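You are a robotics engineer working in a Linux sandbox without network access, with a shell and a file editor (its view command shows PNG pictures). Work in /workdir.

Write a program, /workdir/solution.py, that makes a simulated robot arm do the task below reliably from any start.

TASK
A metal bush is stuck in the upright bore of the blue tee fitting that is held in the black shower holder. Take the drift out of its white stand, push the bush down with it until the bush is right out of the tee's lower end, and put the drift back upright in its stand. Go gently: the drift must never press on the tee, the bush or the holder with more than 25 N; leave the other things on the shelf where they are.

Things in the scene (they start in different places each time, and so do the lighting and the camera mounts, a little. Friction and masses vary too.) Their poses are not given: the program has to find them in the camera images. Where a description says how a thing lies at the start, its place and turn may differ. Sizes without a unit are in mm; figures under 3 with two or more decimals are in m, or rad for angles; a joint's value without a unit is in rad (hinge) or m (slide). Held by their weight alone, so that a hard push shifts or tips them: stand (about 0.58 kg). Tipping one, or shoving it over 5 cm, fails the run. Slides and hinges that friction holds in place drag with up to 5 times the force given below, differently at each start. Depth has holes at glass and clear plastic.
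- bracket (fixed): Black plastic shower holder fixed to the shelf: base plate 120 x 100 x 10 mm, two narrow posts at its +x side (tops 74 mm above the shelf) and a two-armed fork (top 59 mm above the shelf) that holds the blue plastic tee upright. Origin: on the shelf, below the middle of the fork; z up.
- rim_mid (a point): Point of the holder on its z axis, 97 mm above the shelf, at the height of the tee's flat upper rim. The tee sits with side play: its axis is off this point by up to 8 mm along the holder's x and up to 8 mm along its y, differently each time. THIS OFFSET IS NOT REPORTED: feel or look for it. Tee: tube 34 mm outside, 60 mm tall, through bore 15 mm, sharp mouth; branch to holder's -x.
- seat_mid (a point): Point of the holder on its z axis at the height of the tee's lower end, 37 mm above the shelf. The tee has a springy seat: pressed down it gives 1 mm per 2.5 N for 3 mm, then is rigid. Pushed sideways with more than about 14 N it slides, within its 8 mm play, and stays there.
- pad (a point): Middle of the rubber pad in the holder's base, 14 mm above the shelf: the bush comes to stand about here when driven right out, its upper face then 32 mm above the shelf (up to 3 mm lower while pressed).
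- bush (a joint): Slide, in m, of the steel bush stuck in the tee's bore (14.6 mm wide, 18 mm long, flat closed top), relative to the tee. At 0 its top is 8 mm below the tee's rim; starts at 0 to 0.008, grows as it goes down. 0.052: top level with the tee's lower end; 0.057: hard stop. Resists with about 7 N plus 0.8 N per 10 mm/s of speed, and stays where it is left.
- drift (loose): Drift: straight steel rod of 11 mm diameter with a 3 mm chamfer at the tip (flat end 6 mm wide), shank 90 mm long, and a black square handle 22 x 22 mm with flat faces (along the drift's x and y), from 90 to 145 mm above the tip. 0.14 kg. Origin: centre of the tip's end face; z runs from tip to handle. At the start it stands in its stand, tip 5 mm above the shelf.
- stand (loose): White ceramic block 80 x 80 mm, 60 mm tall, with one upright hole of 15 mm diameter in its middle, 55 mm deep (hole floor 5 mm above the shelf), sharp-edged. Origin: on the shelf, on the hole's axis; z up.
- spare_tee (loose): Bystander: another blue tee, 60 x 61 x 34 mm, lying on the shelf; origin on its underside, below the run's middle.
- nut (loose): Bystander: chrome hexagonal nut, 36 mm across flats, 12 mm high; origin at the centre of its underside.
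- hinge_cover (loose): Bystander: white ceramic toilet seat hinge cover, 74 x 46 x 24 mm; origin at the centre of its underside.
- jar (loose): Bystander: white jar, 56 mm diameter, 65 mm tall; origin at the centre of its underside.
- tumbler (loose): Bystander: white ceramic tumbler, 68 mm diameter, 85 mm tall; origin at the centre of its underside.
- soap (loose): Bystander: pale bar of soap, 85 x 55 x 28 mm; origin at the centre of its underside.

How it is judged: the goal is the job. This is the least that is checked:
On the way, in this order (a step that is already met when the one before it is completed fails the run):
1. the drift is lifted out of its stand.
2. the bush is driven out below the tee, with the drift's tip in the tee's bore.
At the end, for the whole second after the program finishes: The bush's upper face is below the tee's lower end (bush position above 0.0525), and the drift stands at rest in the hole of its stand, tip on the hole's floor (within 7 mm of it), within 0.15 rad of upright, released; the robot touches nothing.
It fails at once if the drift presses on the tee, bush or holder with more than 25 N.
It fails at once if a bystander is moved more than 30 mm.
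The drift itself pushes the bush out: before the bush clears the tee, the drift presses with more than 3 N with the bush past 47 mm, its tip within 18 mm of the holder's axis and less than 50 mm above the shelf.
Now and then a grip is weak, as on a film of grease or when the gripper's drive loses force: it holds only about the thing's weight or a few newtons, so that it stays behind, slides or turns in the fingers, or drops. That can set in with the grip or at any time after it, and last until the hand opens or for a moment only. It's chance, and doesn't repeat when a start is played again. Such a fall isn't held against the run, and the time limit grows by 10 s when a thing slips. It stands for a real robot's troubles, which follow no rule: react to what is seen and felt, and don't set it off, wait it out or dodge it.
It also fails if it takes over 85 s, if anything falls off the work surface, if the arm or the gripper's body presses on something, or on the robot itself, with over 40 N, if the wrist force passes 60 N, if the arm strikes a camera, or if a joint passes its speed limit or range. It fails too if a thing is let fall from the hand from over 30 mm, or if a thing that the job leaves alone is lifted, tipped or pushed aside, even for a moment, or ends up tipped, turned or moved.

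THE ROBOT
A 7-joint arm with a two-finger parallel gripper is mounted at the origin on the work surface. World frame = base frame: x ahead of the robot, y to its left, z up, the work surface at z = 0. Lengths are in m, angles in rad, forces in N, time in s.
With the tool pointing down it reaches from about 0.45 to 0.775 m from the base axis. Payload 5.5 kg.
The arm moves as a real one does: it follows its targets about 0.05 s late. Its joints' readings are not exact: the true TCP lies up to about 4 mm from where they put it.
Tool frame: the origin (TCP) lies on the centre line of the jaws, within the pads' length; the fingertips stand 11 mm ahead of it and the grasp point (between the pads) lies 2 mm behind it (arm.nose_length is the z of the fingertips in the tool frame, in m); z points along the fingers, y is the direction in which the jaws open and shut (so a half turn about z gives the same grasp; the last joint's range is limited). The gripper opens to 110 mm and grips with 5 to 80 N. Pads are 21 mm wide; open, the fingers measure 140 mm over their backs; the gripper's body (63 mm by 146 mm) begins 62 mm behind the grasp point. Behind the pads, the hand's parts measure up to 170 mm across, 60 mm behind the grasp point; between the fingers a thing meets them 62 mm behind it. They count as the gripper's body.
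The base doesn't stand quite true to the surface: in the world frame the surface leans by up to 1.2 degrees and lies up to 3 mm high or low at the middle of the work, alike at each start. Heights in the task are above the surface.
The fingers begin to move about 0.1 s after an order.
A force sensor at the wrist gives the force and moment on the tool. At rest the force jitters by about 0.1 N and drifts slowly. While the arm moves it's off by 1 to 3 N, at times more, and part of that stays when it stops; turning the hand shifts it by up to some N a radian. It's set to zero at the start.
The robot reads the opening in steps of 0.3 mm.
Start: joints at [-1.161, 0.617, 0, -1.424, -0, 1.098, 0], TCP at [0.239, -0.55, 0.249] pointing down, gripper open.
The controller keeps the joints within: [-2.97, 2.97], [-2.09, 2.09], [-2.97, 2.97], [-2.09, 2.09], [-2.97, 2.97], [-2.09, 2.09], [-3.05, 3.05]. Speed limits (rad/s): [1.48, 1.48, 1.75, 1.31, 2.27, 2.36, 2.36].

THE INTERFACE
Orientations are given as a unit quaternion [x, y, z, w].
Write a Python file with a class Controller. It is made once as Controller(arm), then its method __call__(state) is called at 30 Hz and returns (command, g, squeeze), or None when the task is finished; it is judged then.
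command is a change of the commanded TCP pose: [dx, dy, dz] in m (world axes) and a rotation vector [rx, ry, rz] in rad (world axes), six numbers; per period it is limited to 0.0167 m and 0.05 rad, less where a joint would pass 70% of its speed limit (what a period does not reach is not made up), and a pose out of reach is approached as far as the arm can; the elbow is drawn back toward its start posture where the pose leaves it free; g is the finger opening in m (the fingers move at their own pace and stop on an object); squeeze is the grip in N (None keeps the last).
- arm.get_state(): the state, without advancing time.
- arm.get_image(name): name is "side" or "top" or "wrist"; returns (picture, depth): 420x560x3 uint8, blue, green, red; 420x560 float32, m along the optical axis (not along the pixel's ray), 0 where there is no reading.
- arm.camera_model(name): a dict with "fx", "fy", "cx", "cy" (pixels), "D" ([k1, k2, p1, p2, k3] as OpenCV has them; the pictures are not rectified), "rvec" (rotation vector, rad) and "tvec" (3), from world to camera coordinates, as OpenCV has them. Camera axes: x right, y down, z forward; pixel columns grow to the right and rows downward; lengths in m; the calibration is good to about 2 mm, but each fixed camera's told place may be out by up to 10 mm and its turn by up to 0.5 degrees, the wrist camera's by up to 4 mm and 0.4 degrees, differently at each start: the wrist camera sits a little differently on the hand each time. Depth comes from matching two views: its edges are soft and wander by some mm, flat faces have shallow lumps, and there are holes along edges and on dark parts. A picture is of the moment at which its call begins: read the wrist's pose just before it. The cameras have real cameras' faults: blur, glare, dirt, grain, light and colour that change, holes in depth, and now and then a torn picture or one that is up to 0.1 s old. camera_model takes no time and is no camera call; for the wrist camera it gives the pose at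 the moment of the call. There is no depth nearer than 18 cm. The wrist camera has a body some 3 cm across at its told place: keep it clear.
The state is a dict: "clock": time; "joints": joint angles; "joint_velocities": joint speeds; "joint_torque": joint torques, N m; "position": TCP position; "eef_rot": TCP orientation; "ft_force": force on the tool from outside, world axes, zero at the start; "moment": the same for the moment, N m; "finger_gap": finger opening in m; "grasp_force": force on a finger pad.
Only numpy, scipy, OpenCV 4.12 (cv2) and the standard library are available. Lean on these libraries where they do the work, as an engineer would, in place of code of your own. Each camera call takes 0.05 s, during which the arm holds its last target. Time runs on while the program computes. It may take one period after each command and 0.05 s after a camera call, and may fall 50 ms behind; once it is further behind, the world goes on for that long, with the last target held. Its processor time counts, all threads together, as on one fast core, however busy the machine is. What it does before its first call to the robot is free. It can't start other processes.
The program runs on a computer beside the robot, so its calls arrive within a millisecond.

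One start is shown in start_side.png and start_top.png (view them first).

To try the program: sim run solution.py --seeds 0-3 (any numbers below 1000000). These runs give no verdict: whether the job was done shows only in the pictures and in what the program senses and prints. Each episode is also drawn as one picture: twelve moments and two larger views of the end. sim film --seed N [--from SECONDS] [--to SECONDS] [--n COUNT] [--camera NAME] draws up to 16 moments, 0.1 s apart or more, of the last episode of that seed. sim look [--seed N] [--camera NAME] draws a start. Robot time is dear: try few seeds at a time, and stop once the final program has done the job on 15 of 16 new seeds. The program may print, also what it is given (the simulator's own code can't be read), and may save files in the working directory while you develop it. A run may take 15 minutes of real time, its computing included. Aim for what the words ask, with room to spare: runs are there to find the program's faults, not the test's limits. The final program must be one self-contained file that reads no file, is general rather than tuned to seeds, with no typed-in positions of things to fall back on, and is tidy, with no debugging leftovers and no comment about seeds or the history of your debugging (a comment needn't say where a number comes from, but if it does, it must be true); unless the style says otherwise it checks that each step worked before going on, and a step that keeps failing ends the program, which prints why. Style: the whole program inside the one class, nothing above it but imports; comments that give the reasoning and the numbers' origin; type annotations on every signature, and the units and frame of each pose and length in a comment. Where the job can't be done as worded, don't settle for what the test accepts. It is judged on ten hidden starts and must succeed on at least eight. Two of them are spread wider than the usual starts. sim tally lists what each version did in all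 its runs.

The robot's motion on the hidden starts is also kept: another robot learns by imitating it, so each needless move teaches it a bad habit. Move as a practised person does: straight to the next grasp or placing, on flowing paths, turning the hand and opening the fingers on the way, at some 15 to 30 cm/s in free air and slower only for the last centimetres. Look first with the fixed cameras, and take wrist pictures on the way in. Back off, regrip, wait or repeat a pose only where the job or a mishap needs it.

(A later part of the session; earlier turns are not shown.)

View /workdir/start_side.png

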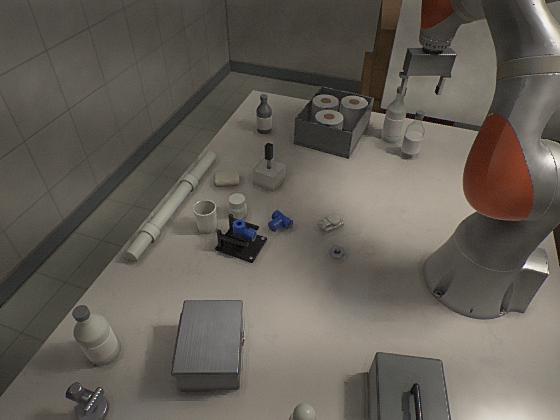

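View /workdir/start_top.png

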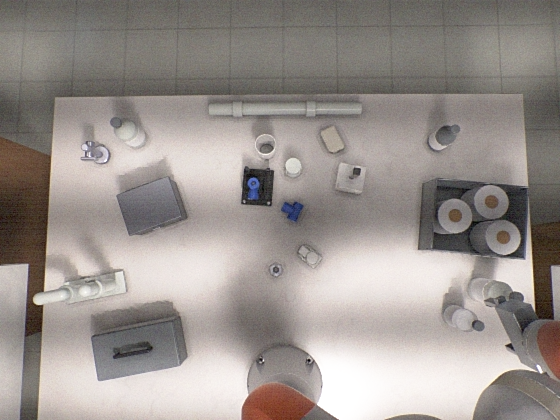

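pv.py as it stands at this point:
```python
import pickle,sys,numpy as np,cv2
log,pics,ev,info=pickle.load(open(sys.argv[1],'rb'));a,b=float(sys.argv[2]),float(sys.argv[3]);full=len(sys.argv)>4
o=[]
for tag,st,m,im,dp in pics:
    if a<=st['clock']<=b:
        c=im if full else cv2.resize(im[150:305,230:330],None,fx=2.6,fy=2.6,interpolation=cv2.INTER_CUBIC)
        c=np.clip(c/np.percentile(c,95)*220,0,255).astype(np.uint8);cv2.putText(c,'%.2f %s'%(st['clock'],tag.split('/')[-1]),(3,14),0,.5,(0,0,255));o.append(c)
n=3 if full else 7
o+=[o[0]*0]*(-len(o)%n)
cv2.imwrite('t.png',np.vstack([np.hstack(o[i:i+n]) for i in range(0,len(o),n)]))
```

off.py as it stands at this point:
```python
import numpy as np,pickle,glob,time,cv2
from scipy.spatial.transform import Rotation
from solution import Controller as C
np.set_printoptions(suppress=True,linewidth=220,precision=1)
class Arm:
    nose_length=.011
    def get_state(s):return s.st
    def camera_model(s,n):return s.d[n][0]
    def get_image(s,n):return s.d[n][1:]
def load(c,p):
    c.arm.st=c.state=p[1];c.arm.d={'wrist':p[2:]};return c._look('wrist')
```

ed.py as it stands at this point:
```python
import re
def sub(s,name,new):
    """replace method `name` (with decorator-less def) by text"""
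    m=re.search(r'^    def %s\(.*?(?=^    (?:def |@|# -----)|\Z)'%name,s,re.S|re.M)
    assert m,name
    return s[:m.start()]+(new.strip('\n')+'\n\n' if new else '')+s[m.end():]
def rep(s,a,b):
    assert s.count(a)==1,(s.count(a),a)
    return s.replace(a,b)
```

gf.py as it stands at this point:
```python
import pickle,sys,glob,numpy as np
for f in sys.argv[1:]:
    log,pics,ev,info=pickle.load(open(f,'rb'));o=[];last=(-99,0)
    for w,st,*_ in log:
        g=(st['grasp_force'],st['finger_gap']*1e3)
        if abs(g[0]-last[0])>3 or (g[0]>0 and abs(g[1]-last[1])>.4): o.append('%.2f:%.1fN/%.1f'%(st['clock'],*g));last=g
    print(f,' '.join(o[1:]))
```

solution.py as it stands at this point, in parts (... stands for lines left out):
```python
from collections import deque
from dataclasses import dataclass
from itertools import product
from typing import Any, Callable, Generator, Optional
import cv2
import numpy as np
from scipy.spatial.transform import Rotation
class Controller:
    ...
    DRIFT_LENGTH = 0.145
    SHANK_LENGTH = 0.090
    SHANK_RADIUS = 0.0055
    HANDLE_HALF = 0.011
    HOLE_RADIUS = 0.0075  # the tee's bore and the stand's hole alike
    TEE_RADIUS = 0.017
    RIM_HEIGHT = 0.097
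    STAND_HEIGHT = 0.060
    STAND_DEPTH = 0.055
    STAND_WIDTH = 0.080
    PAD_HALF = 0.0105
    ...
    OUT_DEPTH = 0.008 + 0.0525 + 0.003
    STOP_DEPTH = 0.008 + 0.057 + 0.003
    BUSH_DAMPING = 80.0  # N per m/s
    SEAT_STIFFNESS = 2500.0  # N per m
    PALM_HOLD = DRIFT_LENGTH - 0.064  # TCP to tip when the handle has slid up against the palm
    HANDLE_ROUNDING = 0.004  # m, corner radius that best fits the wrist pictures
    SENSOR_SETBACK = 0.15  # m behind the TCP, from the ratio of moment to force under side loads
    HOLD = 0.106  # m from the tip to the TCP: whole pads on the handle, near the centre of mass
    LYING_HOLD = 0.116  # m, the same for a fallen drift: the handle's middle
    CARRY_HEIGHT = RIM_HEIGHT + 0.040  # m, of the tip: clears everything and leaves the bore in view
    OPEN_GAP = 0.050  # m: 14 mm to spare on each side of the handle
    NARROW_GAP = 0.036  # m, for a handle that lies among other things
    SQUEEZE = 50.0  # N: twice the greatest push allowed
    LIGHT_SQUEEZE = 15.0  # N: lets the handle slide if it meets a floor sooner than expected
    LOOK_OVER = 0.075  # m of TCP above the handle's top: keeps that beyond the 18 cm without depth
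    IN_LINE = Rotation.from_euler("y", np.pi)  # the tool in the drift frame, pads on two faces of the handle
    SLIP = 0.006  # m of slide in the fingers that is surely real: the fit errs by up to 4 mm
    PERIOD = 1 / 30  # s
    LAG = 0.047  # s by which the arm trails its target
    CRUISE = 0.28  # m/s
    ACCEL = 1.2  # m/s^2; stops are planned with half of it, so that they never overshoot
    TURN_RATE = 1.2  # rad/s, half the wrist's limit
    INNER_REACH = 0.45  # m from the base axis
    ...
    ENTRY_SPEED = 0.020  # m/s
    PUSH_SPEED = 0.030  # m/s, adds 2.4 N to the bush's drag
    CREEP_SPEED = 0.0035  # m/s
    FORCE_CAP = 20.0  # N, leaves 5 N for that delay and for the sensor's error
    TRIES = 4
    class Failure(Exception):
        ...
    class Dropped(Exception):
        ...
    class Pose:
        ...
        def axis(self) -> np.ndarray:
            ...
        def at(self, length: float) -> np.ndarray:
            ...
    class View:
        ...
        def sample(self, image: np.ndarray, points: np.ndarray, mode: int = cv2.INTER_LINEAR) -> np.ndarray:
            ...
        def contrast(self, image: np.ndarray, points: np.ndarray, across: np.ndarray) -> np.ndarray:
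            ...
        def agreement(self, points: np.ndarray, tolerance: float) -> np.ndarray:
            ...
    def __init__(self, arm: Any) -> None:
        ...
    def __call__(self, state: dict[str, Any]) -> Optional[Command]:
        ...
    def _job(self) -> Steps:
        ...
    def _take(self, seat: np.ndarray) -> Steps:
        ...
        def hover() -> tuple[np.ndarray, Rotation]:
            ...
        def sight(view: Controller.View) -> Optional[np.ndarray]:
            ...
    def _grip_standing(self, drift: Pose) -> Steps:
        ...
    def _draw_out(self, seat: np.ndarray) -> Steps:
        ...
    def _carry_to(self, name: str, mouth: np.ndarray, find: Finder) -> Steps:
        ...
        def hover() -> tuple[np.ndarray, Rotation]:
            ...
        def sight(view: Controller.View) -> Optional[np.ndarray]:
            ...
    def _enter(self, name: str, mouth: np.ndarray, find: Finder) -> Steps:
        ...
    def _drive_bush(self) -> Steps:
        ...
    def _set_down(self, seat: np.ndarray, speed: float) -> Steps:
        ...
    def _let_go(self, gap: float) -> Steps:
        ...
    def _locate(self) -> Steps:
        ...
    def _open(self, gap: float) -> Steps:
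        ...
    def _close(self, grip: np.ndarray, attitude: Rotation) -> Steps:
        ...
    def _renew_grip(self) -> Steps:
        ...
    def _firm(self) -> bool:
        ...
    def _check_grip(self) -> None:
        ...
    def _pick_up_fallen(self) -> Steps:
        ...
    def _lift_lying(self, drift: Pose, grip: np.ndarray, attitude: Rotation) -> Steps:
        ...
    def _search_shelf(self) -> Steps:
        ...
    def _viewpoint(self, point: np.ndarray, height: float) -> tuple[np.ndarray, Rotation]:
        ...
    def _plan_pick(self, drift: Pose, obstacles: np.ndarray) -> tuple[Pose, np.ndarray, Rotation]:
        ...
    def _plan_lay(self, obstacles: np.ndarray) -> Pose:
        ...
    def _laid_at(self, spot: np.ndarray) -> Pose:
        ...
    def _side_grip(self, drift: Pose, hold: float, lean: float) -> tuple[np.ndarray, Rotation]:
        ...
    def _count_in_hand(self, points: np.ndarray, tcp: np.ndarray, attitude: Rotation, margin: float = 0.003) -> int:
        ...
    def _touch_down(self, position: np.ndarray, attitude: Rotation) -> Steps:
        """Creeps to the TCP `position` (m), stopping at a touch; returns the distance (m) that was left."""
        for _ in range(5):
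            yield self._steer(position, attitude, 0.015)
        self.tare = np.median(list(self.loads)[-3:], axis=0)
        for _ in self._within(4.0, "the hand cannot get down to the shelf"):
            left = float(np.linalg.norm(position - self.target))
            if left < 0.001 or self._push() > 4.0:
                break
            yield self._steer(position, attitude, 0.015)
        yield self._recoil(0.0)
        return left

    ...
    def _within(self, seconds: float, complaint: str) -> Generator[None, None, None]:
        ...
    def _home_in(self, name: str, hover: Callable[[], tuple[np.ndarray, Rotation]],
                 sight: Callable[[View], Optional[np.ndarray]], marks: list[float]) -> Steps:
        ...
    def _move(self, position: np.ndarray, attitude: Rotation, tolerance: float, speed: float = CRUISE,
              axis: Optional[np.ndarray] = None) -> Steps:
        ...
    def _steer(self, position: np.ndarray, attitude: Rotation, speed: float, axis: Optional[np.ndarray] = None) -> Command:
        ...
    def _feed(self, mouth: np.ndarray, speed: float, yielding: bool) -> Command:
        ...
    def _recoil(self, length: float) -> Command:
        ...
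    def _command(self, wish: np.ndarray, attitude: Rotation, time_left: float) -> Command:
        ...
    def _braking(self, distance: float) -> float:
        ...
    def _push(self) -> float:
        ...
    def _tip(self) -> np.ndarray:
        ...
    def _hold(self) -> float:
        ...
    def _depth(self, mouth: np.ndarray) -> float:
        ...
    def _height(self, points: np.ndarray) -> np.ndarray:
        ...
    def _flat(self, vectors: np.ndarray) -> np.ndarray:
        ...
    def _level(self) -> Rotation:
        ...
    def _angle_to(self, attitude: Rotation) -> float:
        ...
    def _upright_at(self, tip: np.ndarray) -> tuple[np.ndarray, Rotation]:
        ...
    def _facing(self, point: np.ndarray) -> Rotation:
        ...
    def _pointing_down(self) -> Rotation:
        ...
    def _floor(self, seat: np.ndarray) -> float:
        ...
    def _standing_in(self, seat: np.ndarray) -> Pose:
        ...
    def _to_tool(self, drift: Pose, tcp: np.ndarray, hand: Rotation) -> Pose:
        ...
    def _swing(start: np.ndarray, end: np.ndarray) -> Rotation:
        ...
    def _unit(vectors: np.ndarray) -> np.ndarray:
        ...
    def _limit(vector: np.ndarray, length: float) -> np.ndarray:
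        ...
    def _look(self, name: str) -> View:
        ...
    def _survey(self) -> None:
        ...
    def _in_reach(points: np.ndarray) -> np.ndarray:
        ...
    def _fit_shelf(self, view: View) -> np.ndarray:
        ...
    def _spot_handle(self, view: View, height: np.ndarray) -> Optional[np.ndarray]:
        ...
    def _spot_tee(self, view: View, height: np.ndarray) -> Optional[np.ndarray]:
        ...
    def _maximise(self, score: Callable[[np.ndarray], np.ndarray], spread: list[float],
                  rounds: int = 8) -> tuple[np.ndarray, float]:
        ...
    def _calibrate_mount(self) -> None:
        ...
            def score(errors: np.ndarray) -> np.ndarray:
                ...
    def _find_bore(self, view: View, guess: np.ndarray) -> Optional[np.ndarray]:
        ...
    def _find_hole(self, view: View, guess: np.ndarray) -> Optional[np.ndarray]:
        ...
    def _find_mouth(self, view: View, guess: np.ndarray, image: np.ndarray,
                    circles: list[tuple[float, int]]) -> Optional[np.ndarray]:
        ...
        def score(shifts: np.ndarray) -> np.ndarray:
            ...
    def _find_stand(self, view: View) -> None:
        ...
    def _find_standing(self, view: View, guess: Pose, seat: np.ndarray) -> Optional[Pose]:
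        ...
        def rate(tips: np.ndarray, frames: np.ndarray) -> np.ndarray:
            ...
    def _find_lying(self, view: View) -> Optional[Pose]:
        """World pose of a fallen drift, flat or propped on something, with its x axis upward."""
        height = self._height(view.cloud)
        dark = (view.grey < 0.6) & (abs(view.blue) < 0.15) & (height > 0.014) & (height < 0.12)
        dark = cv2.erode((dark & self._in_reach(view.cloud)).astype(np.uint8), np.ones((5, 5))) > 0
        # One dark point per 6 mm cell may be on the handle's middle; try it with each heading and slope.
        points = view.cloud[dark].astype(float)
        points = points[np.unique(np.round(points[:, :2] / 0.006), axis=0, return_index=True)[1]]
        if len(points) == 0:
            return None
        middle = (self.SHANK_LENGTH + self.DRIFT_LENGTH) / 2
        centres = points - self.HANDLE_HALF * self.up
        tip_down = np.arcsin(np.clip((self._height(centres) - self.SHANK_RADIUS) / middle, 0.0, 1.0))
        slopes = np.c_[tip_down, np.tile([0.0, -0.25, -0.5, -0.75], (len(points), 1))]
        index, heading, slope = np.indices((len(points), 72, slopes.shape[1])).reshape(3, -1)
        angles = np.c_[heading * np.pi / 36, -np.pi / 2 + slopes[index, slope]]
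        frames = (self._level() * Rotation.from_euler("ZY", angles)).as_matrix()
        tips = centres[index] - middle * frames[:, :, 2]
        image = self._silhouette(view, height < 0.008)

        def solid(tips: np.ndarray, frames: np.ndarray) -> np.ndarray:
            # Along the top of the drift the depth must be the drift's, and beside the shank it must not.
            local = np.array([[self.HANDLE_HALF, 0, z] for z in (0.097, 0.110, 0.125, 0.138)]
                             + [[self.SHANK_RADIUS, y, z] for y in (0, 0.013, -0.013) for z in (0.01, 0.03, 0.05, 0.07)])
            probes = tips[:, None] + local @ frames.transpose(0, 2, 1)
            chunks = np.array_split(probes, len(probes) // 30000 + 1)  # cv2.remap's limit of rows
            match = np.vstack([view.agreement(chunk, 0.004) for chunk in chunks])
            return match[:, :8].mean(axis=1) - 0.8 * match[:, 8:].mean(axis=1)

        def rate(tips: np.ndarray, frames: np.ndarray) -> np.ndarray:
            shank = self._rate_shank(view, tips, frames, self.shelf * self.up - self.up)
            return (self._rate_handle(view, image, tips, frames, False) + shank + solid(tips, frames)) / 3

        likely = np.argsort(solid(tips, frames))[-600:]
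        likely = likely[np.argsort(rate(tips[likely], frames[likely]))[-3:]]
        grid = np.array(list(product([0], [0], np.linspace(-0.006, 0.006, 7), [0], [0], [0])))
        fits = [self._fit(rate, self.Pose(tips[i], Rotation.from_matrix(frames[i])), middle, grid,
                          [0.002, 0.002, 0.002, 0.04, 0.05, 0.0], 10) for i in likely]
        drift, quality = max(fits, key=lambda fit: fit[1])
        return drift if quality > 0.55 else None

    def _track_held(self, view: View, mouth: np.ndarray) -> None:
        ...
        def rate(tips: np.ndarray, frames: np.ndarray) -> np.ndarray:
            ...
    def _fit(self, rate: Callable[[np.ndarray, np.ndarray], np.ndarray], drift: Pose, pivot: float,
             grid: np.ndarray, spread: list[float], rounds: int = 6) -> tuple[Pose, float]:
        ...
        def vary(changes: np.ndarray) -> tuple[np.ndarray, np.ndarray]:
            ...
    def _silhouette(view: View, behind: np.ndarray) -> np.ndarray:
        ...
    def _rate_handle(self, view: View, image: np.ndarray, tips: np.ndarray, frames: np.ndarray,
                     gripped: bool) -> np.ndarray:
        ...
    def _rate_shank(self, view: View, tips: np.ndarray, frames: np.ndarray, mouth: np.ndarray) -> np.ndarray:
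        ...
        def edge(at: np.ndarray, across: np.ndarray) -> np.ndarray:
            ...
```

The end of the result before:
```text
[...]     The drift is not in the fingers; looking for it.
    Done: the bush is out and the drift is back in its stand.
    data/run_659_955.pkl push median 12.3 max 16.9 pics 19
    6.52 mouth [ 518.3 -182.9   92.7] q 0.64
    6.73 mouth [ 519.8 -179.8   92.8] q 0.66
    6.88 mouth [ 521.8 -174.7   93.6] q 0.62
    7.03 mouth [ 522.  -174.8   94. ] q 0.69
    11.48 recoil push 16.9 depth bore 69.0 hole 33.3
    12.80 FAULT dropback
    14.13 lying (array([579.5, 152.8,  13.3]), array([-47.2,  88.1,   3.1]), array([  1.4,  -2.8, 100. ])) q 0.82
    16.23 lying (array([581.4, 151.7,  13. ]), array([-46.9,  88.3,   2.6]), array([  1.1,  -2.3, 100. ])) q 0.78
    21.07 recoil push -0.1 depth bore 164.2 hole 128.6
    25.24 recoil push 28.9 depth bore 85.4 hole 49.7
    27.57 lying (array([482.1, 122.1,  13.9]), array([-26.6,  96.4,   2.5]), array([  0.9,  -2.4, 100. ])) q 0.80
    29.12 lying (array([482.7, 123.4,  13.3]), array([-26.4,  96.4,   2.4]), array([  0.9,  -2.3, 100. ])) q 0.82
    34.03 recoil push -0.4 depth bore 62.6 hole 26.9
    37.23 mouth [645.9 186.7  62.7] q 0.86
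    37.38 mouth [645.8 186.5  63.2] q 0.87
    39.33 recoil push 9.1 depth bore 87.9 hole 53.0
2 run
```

```bash
cd /workdir; python3 pv.py data/run_562_873.pkl 11.5 33.6 1
cat > t10.py <<'E'
from off import *
import sys
class D(C):
    qs=[]
    def _fit(s,rate,*a):
        r=super()._fit(rate,*a);d=r[0];T,F=d.tip[None],d.turn.as_matrix()[None];v=s.v
        h=s._rate_handle(v,s._silhouette(v,s._height(v.cloud)<.008),T,F,False)[0];k=s._rate_shank(v,T,F,-s.up)[0]
        print('    ',d.at(.116)*1e3,d.axis*100,'q %.2f handle %.2f shank %.2f solid %.2f'%(r[1],h,k,3*r[1]-h-k));return r
f=sys.argv[1];log,pics,ev,info=pickle.load(open(f,'rb'));c=D(Arm());c.__dict__.update(info)
for p in pics[3:]:
    if float(sys.argv[2])<p[1]['clock']<float(sys.argv[3]):
        c.v=load(c,p);t=time.time();print(p[1]['clock']);r=c._find_lying(c.v);print('  %.2f s'%(time.time()-t))
E
OMP_NUM_THREADS=1 python3 t10.py data/run_562_873.pkl 11.5 33.6
```

View /workdir/t.png

```text
11.9667
     [ 600.1 -446.8   -1.6] [99.5 -9.   4.2] q 0.47 handle 0.07 shank 0.46 solid 0.87
     [ 599.9 -446.8   -2.6] [99.5 -9.6  2.5] q 0.47 handle 0.07 shank 0.45 solid 0.88
     [ 443.7 -430.8    1.3] [-99.2  10.4   7.8] q 0.50 handle 0.18 shank 0.44 solid 0.87
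  0.56 s
12.9583
     [184.5 467.1  28.4] [ 17.3 -95.7 -23.4] q 0.53 handle 0.20 shank 0.45 solid 0.94
     [408.7 -77.2  10.8] [-42.2 -90.7  -0.3] q 0.83 handle 0.81 shank 0.75 solid 0.92
     [182.1 481.7  28.4] [ 16.4 -88.2 -44.1] q 0.52 handle 0.14 shank 0.48 solid 0.95
  1.23 s
14.3
     [410.9 -76.8  11. ] [-39.5 -91.9  -0.2] q 0.81 handle 0.71 shank 0.80 solid 0.92
     [410.8 -76.7  10.9] [-39.5 -91.9  -0.2] q 0.81 handle 0.71 shank 0.80 solid 0.93
     [411.2 -76.9  11.6] [-39.  -92.1   0.4] q 0.81 handle 0.71 shank 0.79 solid 0.92
  0.36 s
25.2167
     [536.8 327.5  15.3] [-93.9 -34.3   1.1] q 0.51 handle 0.14 shank 0.62 solid 0.78
     [618.8 356.9  21.9] [93.5 33.5 12. ] q 0.54 handle 0.26 shank 0.57 solid 0.80
     [620.5 357.3  17.4] [94.1 32.7  8.4] q 0.55 handle 0.22 shank 0.58 solid 0.86
  0.69 s
26.6
     [ 444.  -431.3    0.7] [-99.4   9.2   5.4] q 0.51 handle 0.20 shank 0.42 solid 0.92
     [ 444.2 -431.1    1.7] [-99.4   9.5   5.6] q 0.49 handle 0.20 shank 0.42 solid 0.85
     [ 444.  -431.4    0.5] [-99.4   9.4   5.6] q 0.52 handle 0.20 shank 0.43 solid 0.91
  0.52 s
28.1833
     [ 440.6 -432.1    1.6] [-99.3  10.    6.7] q 0.51 handle 0.19 shank 0.47 solid 0.86
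     [ 497.9 -438.     0.3] [ 70.3  -4.7 -70.9] q 0.50 handle 0.11 shank 0.55 solid 0.82
     [ 530.8 -441.1    0.2] [99.5 -9.1  4.5] q 0.52 handle 0.08 shank 0.58 solid 0.89
  1.50 s
30.45
     [581.7 354.1  12.6] [-45.5 -89.    2.7] q 0.55 handle 0.20 shank 0.72 solid 0.74
     [ 560.8 -442.6   84.7] [-62.2   4.2  78.2] q 0.47 handle 0.17 shank 0.43 solid 0.82
     [ 622.1 -550.2   82.6] [-10.1 -99.4  -4.9] q 0.48 handle 0.18 shank 0.53 solid 0.74
  0.76 s
33.5
     [772.4  81.3  32.6] [-42.1  88.5 -19.8] q 0.41 handle 0.01 shank 0.48 solid 0.73
     [783.1  81.8  28.9] [-61.2  79.1   0.8] q 0.48 handle 0.18 shank 0.54 solid 0.73
     [769.   83.7  32.3] [-42.5  87.4 -23.5] q 0.42 handle 0.08 shank 0.47 solid 0.70
  0.54 s
```

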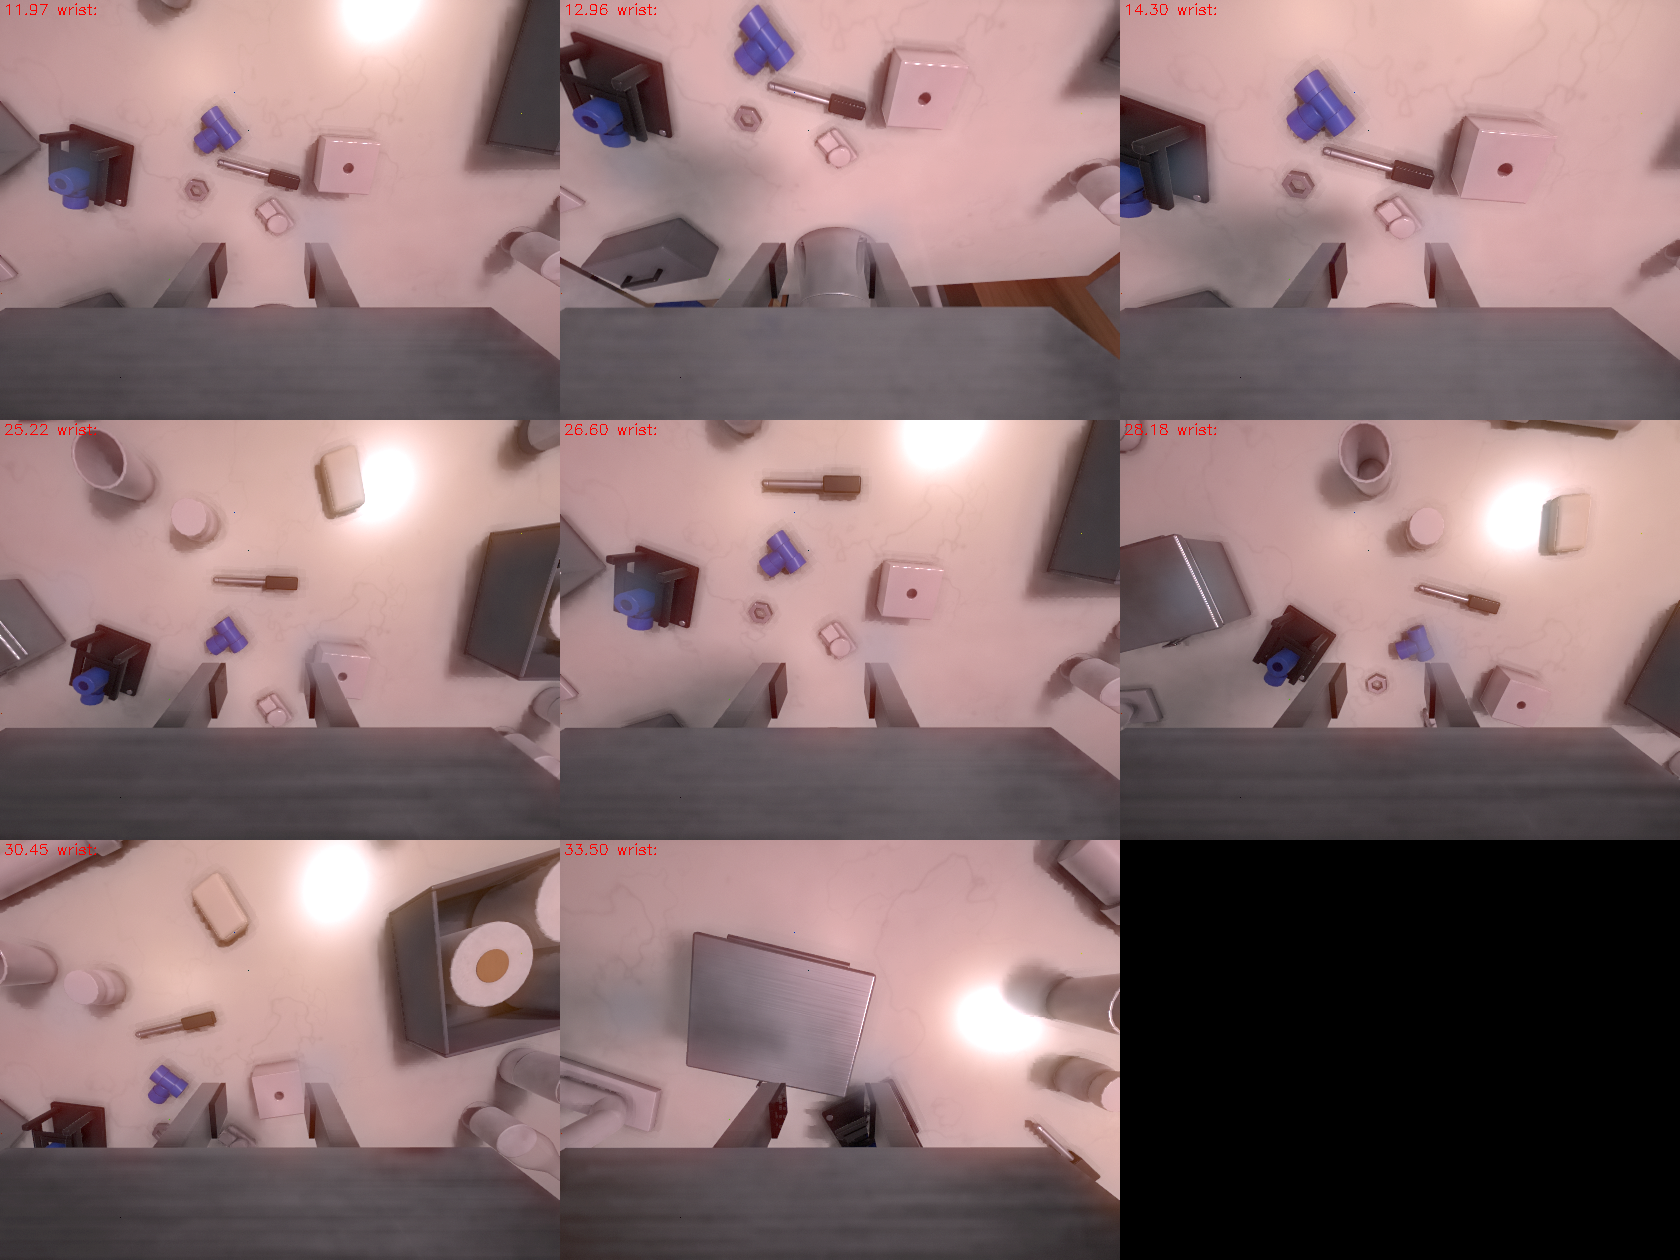

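```bash
cd /workdir; cat > e8.py <<'E'
from ed import *
s=open('solution.py').read()
s=rep(s,'''        dark = (view.grey < 0.6) & (abs(view.blue) < 0.15) & (height > 0.014) & (height < 0.12)
        dark = cv2.erode((dark & self._in_reach(view.cloud)).astype(np.uint8), np.ones((5, 5))) > 0
        # One dark point per 6 mm cell may be on the handle's middle; try it with each heading and slope.
        points = view.cloud[dark].astype(float)
''','''        dark = cv2.erode(((view.grey < 0.75) & (view.blue < 0.2)).astype(np.uint8), np.ones((5, 5))) > 0
        # One dark point per 6 mm cell may be on the handle's middle; try it with each heading and slope.
        points = view.cloud[dark & (height > 0.014) & (height < 0.12)].astype(float)
        points = points[np.linalg.norm(self._flat(points - self.last_tip), axis=1) < 0.30]
''')
s=rep(s,"quality > 0.55 else None","quality > 0.6 else None")
s=rep(s,"likely = np.argsort(solid(tips, frames))[-600:]","likely = np.argsort(solid(tips, frames))[-2000:]")
s=rep(s,'''        """Creeps to the TCP `position` (m), stopping at a touch; returns the distance (m) that was left."""
        for _ in range(5):
            yield self._steer(position, attitude, 0.015)
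''','''        """Creeps to the TCP `position` (m), stopping at a touch; returns the distance (m) that was left."""
        for _ in range(5):  # the force reading settles
            yield self._steer(position, attitude, self.ENTRY_SPEED)
''')
s=rep(s,'''                break
            yield self._steer(position, attitude, 0.015)''','''                break
            yield self._steer(position, attitude, self.ENTRY_SPEED if left > 0.012 else 0.008)''')
open('solution.py','w').write(s)
t=open('t10.py').read().replace("c.v=load(c,p);","c.v=load(c,p);c.last_tip=c.v.tcp;")
t+='''        if r and len(sys.argv)>4:
            v=c.v;P=v.cloud[::2,::2][c._height(v.cloud[::2,::2])>.007];x,y,z=r.turn.inv().apply(P-r.at(.0725)).T;P=P[(np.hypot(x,y)>.02)|(abs(z)>.08)]
            for hold in(.103,.116,.13):
                print(hold,[(round(l,1),c._count_in_hand(P,*c._side_grip(r,hold,l)),round(float(np.hypot(*(c._side_grip(r,hold,l)[0]+.27*c._side_grip(r,hold,l)[1].apply([0,0,-1]))[:2])),2)) for l in np.linspace(-.6,.6,7).tolist()])
'''
open('t10.py','w').write(t)
E
python3 e8.py; export OMP_NUM_THREADS=1; python3 t10.py data/run_562_873.pkl 11.5 33.6 | awk 'NR%5==1||NR%5==4||NR%5==0'; python3 t10.py data/run_731_235.pkl 8 9 1
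```

```text
11.9667
     [407.5 -75.7   9.5] [-43.6 -90.   -1.3] q 0.80 handle 0.75 shank 0.72 solid 0.93
  0.55 s
12.9583
     [408.8 -77.1  10.7] [-42.1 -90.7  -0.3] q 0.83 handle 0.81 shank 0.76 solid 0.93
  0.56 s
14.3
     [410.1 -76.6  10.8] [-40.5 -91.4  -0.8] q 0.82 handle 0.72 shank 0.80 solid 0.93
  0.60 s
25.2167
     [589.8 -89.3   7. ] [-16.5 -98.6  -0.8] q 0.84 handle 0.81 shank 0.76 solid 0.94
  0.33 s
26.6
     [589.4 -89.5   5.6] [-15.8 -98.7  -1.2] q 0.82 handle 0.68 shank 0.86 solid 0.91
  0.36 s
28.1833
     [588.4 -91.    7.2] [-16.3 -98.7   0.4] q 0.82 handle 0.78 shank 0.76 solid 0.93
  0.67 s
30.45
     [590.9 -86.2   7.4] [-17.2 -98.5  -1.8] q 0.83 handle 0.79 shank 0.76 solid 0.95
  0.60 s
33.5
     [594.3 489.   84.1] [-42.8  90.2   5.8] q 0.52 handle 0.27 shank 0.55 solid 0.73
  0.87 s
8.6167
     [349.4 -48.1  13.4] [-83.7 -54.7   1.6] q 0.79 handle 0.66 shank 0.77 solid 0.95
     [349.4 -48.1  13.4] [-83.7 -54.7   1.6] q 0.79 handle 0.66 shank 0.77 solid 0.95
     [347.3 -48.7  12.7] [-83.9 -54.4   0.5] q 0.80 handle 0.66 shank 0.78 solid 0.96
  0.50 s
0.103 [(-0.6, 363, 0.49), (-0.4, 277, 0.45), (-0.2, 167, 0.41), (0.0, 106, 0.37), (0.2, 49, 0.33), (0.4, 2, 0.29), (0.6, 0, 0.27)]
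0.116 [(-0.6, 336, 0.48), (-0.4, 212, 0.44), (-0.2, 126, 0.4), (0.0, 63, 0.36), (0.2, 18, 0.32), (0.4, 0, 0.28), (0.6, 0, 0.26)]
0.13 [(-0.6, 264, 0.47), (-0.4, 156, 0.43), (-0.2, 78, 0.39), (0.0, 30, 0.35), (0.2, 6, 0.31), (0.4, 5, 0.28), (0.6, 5, 0.25)]
```

```bash
cd /workdir; . f.sh; rm data/run_*; g(){ echo "== $*"; f "$@" | grep -v '> \|mouth\|peaks (xx\|printed'; }; g weak 0.005 17; g grease 0.035 18; g lift 0.04 19; g liftbore 0.03 20; g slide 0.3 21; g dropbore 0.012 22; python3 gf.py data/run_*
```

```text
== weak 0.005 17
seed 17: ran (25.48 s)
  peaks (forces smoothed over 0.04 s; joint_speed as a share of its limit): {'wrist_N': 14.47, 'joint_speed': 0.43}
    The drift slips in the fingers; setting it down for a new grip.
    Done: the bush is out and the drift is back in its stand.
    data/run_119_551.pkl push median 11.5 max 16.3 pics 15
    1.38 standing (array([ 480.7, -161. ,  147.4]), array([  1. , -14.5,  -0.4]), -15) [ 479.2 -159.5   58.1] q 0.82
    1.83 standing (array([ 478.6, -160.6,  147.7]), array([ 7.9, -5.3, -0.2]), -12) [ 478.2 -159.1   58. ] q 0.85
    2.05 standing (array([ 476.3, -159.7,  147.7]), array([-7.2, -0.2,  0. ]), -7) [ 477.9 -158.8   58.2] q 0.83
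    2.20 standing (array([ 473.6, -159.5,  147.7]), array([-32.1,   6. ,  -0.1]), -11) [ 478.  -158.6   58.2] q 0.84
    2.35 standing (array([ 473.5, -160.1,  147.7]), array([-24.1,  -4.1,  -0.1]), -9) [ 477.9 -158.7   58.1] q 0.84
    4.00 held [ -2.1  -0.3 106.4] hold 106.4 q 0.75
    5.28 held [ -1.7  -0.6 106.4] hold 106.4 q 0.72
    5.43 held [ -2.1  -0.4 106.4] hold 106.4 q 0.78
    6.45 FAULT weak
    18.22 recoil push 16.3 depth bore 93.8 hole 57.1
    18.25 recoil push 14.4 depth bore 67.0 hole 30.3
    19.62 held [ -0.5  -0.1 105.4] hold 105.3 q 0.68
    20.83 held [ -0.4  -0.4 105.4] hold 105.3 q 0.85
    21.05 held [ -0.4  -0.3 105.4] hold 105.3 q 0.83
    23.27 recoil push 11.0 depth bore 91.8 hole 55.4
    24.13 standing (array([ 476.3, -158.1,  147.8]), array([-14.3,  13.2,   0.2]), -10) [ 477.9 -158.2   58.2] q 0.84
1 run
== grease 0.035 18
seed 18: ran (26.25 s)
  peaks (forces smoothed over 0.04 s; joint_speed as a share of its limit): {'wrist_N': 14.31, 'joint_speed': 0.57}
    The drift slips in the fingers; setting it down for a new grip.
    Done: the bush is out and the drift is back in its stand.
    data/run_101_697.pkl push median 12.1 max 16.2 pics 13
    2.68 standing (array([457.1, 226.9, 152.2]), array([18.3, -5.7, -0.4]), 27) [453.7 225.5  62.2] q 0.53
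    3.13 standing (array([454.9, 224.1, 152.5]), array([18.3,  1.8, -0.3]), 35) [452.4 225.4  62.2] q 0.80
    3.35 standing (array([455.9, 225.5, 152.5]), array([26.9, 25.6, -0.4]), 38) [452.5 224.7  62.5] q 0.82
    5.00 held [ -1.9  -0.2 106.4] hold 106.4 q 0.63
    6.35 held [ -1.7  -0.3 106.4] hold 106.4 q 0.71
    6.53 held [ -1.3  -0.3 106.4] hold 106.4 q 0.76
    8.55 FAULT grease
    18.82 recoil push 16.2 depth bore 91.3 hole 54.1
    18.85 recoil push 14.4 depth bore 67.0 hole 29.8
    20.25 held [ -0.6  -0.5 105.5] hold 105.5 q 0.77
    21.60 held [ -0.5  -0.5 105.5] hold 105.5 q 0.76
    21.82 held [ -0.6  -0.5 105.5] hold 105.5 q 0.80
    24.03 recoil push 10.5 depth bore 93.0 hole 55.7
    24.90 standing (array([450.6, 218.8, 152.4]), array([-15.3, -13.2,  -0.4]), 37) [452.4 224.9  62.3] q 0.83
1 run
== lift 0.04 19
seed 19: ran (20.35 s)
  peaks (forces smoothed over 0.04 s; joint_speed as a share of its limit): {'wrist_N': 13.86, 'joint_speed': 0.47}
    The drift slips in the fingers; setting it down for a new grip.
    Done: the bush is out and the drift is back in its stand.
    data/run_645_519.pkl push median 12.3 max 16.4 pics 13
    2.42 standing (array([566.8, 105.1, 150.1]), array([-21.5,  21.8,   0.1]), -14) [569.3 102.   60.4] q 0.87
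    2.83 standing (array([565.6, 103.9, 150. ]), array([-27.3,  16.7,  -0. ]), -16) [569.7 102.8  60.6] q 0.80
    3.02 standing (array([565.5, 104.2, 150.3]), array([-23.2,  21.1,   0. ]), -12) [569.1 102.7  60.7] q 0.75
    4.30 FAULT lift
    5.83 recoil push 9.3 depth bore 91.0 hole 56.1
    6.80 held [ -0.1  -0.2 106. ] hold 106.0 q 0.73
    8.12 held [  0.   -0.3 106. ] hold 106.0 q 0.75
    8.40 held [ -0.5  -0.  106. ] hold 106.0 q 0.80
    13.48 recoil push 16.4 depth bore 70.5 hole 33.1
    14.12 held [ -0.    0.1 106. ] hold 106.0 q 0.78
    15.47 held [  0.    0.3 106. ] hold 106.0 q 0.77
    15.68 held [ -0.1   0.3 106. ] hold 106.0 q 0.84
    18.13 recoil push 4.5 depth bore 95.0 hole 58.0
    19.00 standing (array([568.6, 108.5, 150.2]), array([ 7.9, 53.2, -0.5]), -13) [568.9 103.1  60.7] q 0.76
1 run
== liftbore 0.03 20
seed 20: ran (20.28 s)
  peaks (forces smoothed over 0.04 s; joint_speed as a share of its limit): {'wrist_N': 13.12, 'joint_speed': 0.58}
    The drift slips in the fingers; setting it down for a new grip.
    Done: the bush is out and the drift is back in its stand.
    data/run_278_435.pkl push median 12.1 max 15.3 pics 13
    2.32 standing (array([400.2, 148.6, 152.7]), array([-26.1,   4.3,  -0.1]), 25) [404.5 148.4  62.5] q 0.94
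    2.83 standing (array([399.8, 146.1, 151.9]), array([-26.8,   3.8,  -0.1]), 20) [403.7 146.7  61.8] q 0.81
    3.02 standing (array([399.7, 146. , 152. ]), array([-25.7,   1.9,  -0.1]), 23) [403.4 146.2  61.8] q 0.81
    4.63 held [ -1.7  -0.9 106.5] hold 106.5 q 0.77
    6.15 held [ -1.3  -0.8 106.5] hold 106.5 q 0.79
    6.30 held [ -1.5  -1.3 106.5] hold 106.5 q 0.80
    10.52 recoil push 15.3 depth bore 68.0 hole 33.3
    10.78 FAULT liftbore
    13.05 recoil push 5.7 depth bore 59.2 hole 24.4
    14.25 held [ -0.5   0.9 106.4] hold 106.4 q 0.77
    15.70 held [ -0.1   0.3 106.4] hold 106.4 q 0.84
    15.92 held [  0.    0.6 106.4] hold 106.4 q 0.85
    18.07 recoil push 14.7 depth bore 89.3 hole 54.7
    18.93 standing (array([400.4, 145.8, 152.1]), array([-12.3,   8.4,   0.1]), 25) [403.1 146.6  61.8] q 0.85
1 run
== slide 0.3 21
seed 21: ran (16.55 s)
  peaks (forces smoothed over 0.04 s; joint_speed as a share of its limit): {'wrist_N': 14.07, 'joint_speed': 0.36}
    Done: the bush is out and the drift is back in its stand.
    data/run_790_840.pkl push median 12.1 max 15.6 pics 15
    1.85 standing (array([590.6, -92.2, 146. ]), array([  9.3, -16.9,  -0.6]), -5) [588.4 -91.   56.4] q 0.94
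    2.27 standing (array([589.6, -91.5, 146.7]), array([20.9, 10.5, -0.2]), -7) [587.7 -90.6  57. ] q 0.77
    2.48 standing (array([588.2, -88. , 146.7]), array([ 7.7, 38.3, -0. ]), -8) [588.2 -91.3  57.2] q 0.71
    2.63 standing (array([587.6, -86.9, 146.9]), array([10.1, 36.7, -0.1]), -7) [587.9 -91.6  57.2] q 0.74
    4.28 held [ -3.1  -0.5 106.5] hold 106.5 q 0.64
    4.77 FAULT slide
    5.43 held [ -2.9  -0.6 106.5] hold 106.5 q 0.62
    5.58 held [ -2.7  -0.5 106.5] hold 106.5 q 0.66
    9.93 recoil push 15.6 depth bore 68.6 hole 32.9
    10.53 held [ -2.4  -0.9 106.5] hold 106.5 q 0.66
    11.68 held [ -2.3  -0.6 106.5] hold 106.5 q 0.84
    11.93 held [ -2.7  -0.7 106.5] hold 106.5 q 0.82
    12.08 held [ -2.9  -0.7 106.5] hold 106.5 q 0.83
    14.33 recoil push 10.3 depth bore 91.7 hole 56.1
    15.20 standing (array([593.7, -88.4, 146.9]), array([37.1, 21.8, -0.7]), -6) [588.3 -91.   57.2] q 0.82
1 run
== dropbore 0.012 22
seed 22: ran (18.15 s)
  peaks (forces smoothed over 0.04 s; joint_speed as a share of its limit): {'wrist_N': 12.39, 'joint_speed': 0.52}
    The drift slips in the fingers; gripping it anew.
    Done: the bush is out and the drift is back in its stand.
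    data/run_558_461.pkl push median 10.1 max 14.4 pics 13
    2.48 standing (array([516.2, 166.7, 150.7]), array([ 4.6, -7.7, -0.2]), 45) [515.1 167.7  60.8] q 0.94
    2.93 standing (array([516.2, 163.8, 151. ]), array([12.4,  4. , -0.1]), 44) [514.7 166.3  60.9] q 0.81
    3.15 standing (array([516.1, 162.4, 151.2]), array([ 1.6, -4.4, -0.1]), 43) [514.8 166.4  61.1] q 0.77
    4.80 held [ -0.1   0.1 106.5] hold 106.5 q 0.74
    5.75 held [ -0.5   0.2 106.5] hold 106.5 q 0.75
    5.97 held [ -0.4  -0.1 106.5] hold 106.5 q 0.73
    7.25 FAULT dropbore
    7.65 recoil push 0.7 depth bore 23.6 hole -13.8
    11.68 recoil push 14.4 depth bore 70.2 hole 32.8
    12.28 held [ -0.8   0.2 101.2] hold 101.2 q 0.75
    13.23 held [ -0.7   0.6 101.2] hold 101.2 q 0.73
    13.45 held [ -0.5   0.8 101.2] hold 101.2 q 0.72
    15.90 recoil push 8.1 depth bore 95.1 hole 57.7
    16.80 standing (array([510.2, 159.8, 150.9]), array([-36.4, -40.1,  -1.9]), 41) [514.6 168.   61.1] q 0.83
1 run
data/run_101_697.pkl 4.43:1.3N/24.1 4.47:50.0N/21.9 18.92:15.0N/21.9 19.02:0.0N/26.7 19.62:0.2N/24.1 19.65:50.0N/21.9 23.10:15.0N/21.9 24.20:0.0N/26.7
data/run_119_551.pkl 3.47:49.8N/21.9 6.48:5.0N/22.2 18.32:15.0N/21.9 18.42:0.0N/26.7 19.02:3.0N/24.1 19.05:50.0N/21.9 22.37:15.0N/21.9 23.43:0.0N/26.7
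data/run_278_435.pkl 4.10:3.0N/24.1 4.13:49.6N/21.9 10.92:0.4N/22.2 10.98:50.0N/21.9 11.12:15.0N/21.9 13.22:0.0N/26.7 13.62:1.1N/24.1 13.65:49.9N/21.9 17.23:15.0N/21.9 18.23:0.0N/26.7
data/run_558_461.pkl 4.23:0.4N/24.1 4.27:49.8N/21.9 7.38:0.0N/25.3 8.28:2.8N/23.9 8.32:49.9N/21.9 14.77:15.0N/21.9 16.07:0.0N/26.7
data/run_645_519.pkl 4.13:49.6N/21.9 4.33:5.0N/22.2 5.90:15.0N/21.9 6.00:0.0N/26.7 6.27:50.0N/21.9 16.97:15.0N/21.9 18.30:0.0N/26.7
data/run_790_840.pkl 3.72:1.2N/24.1 3.75:49.6N/21.9 4.90:7.3N/22.4 4.93:3.0N/22.4 4.97:49.6N/21.9 13.37:14.9N/22.2 14.50:0.0N/26.7
```

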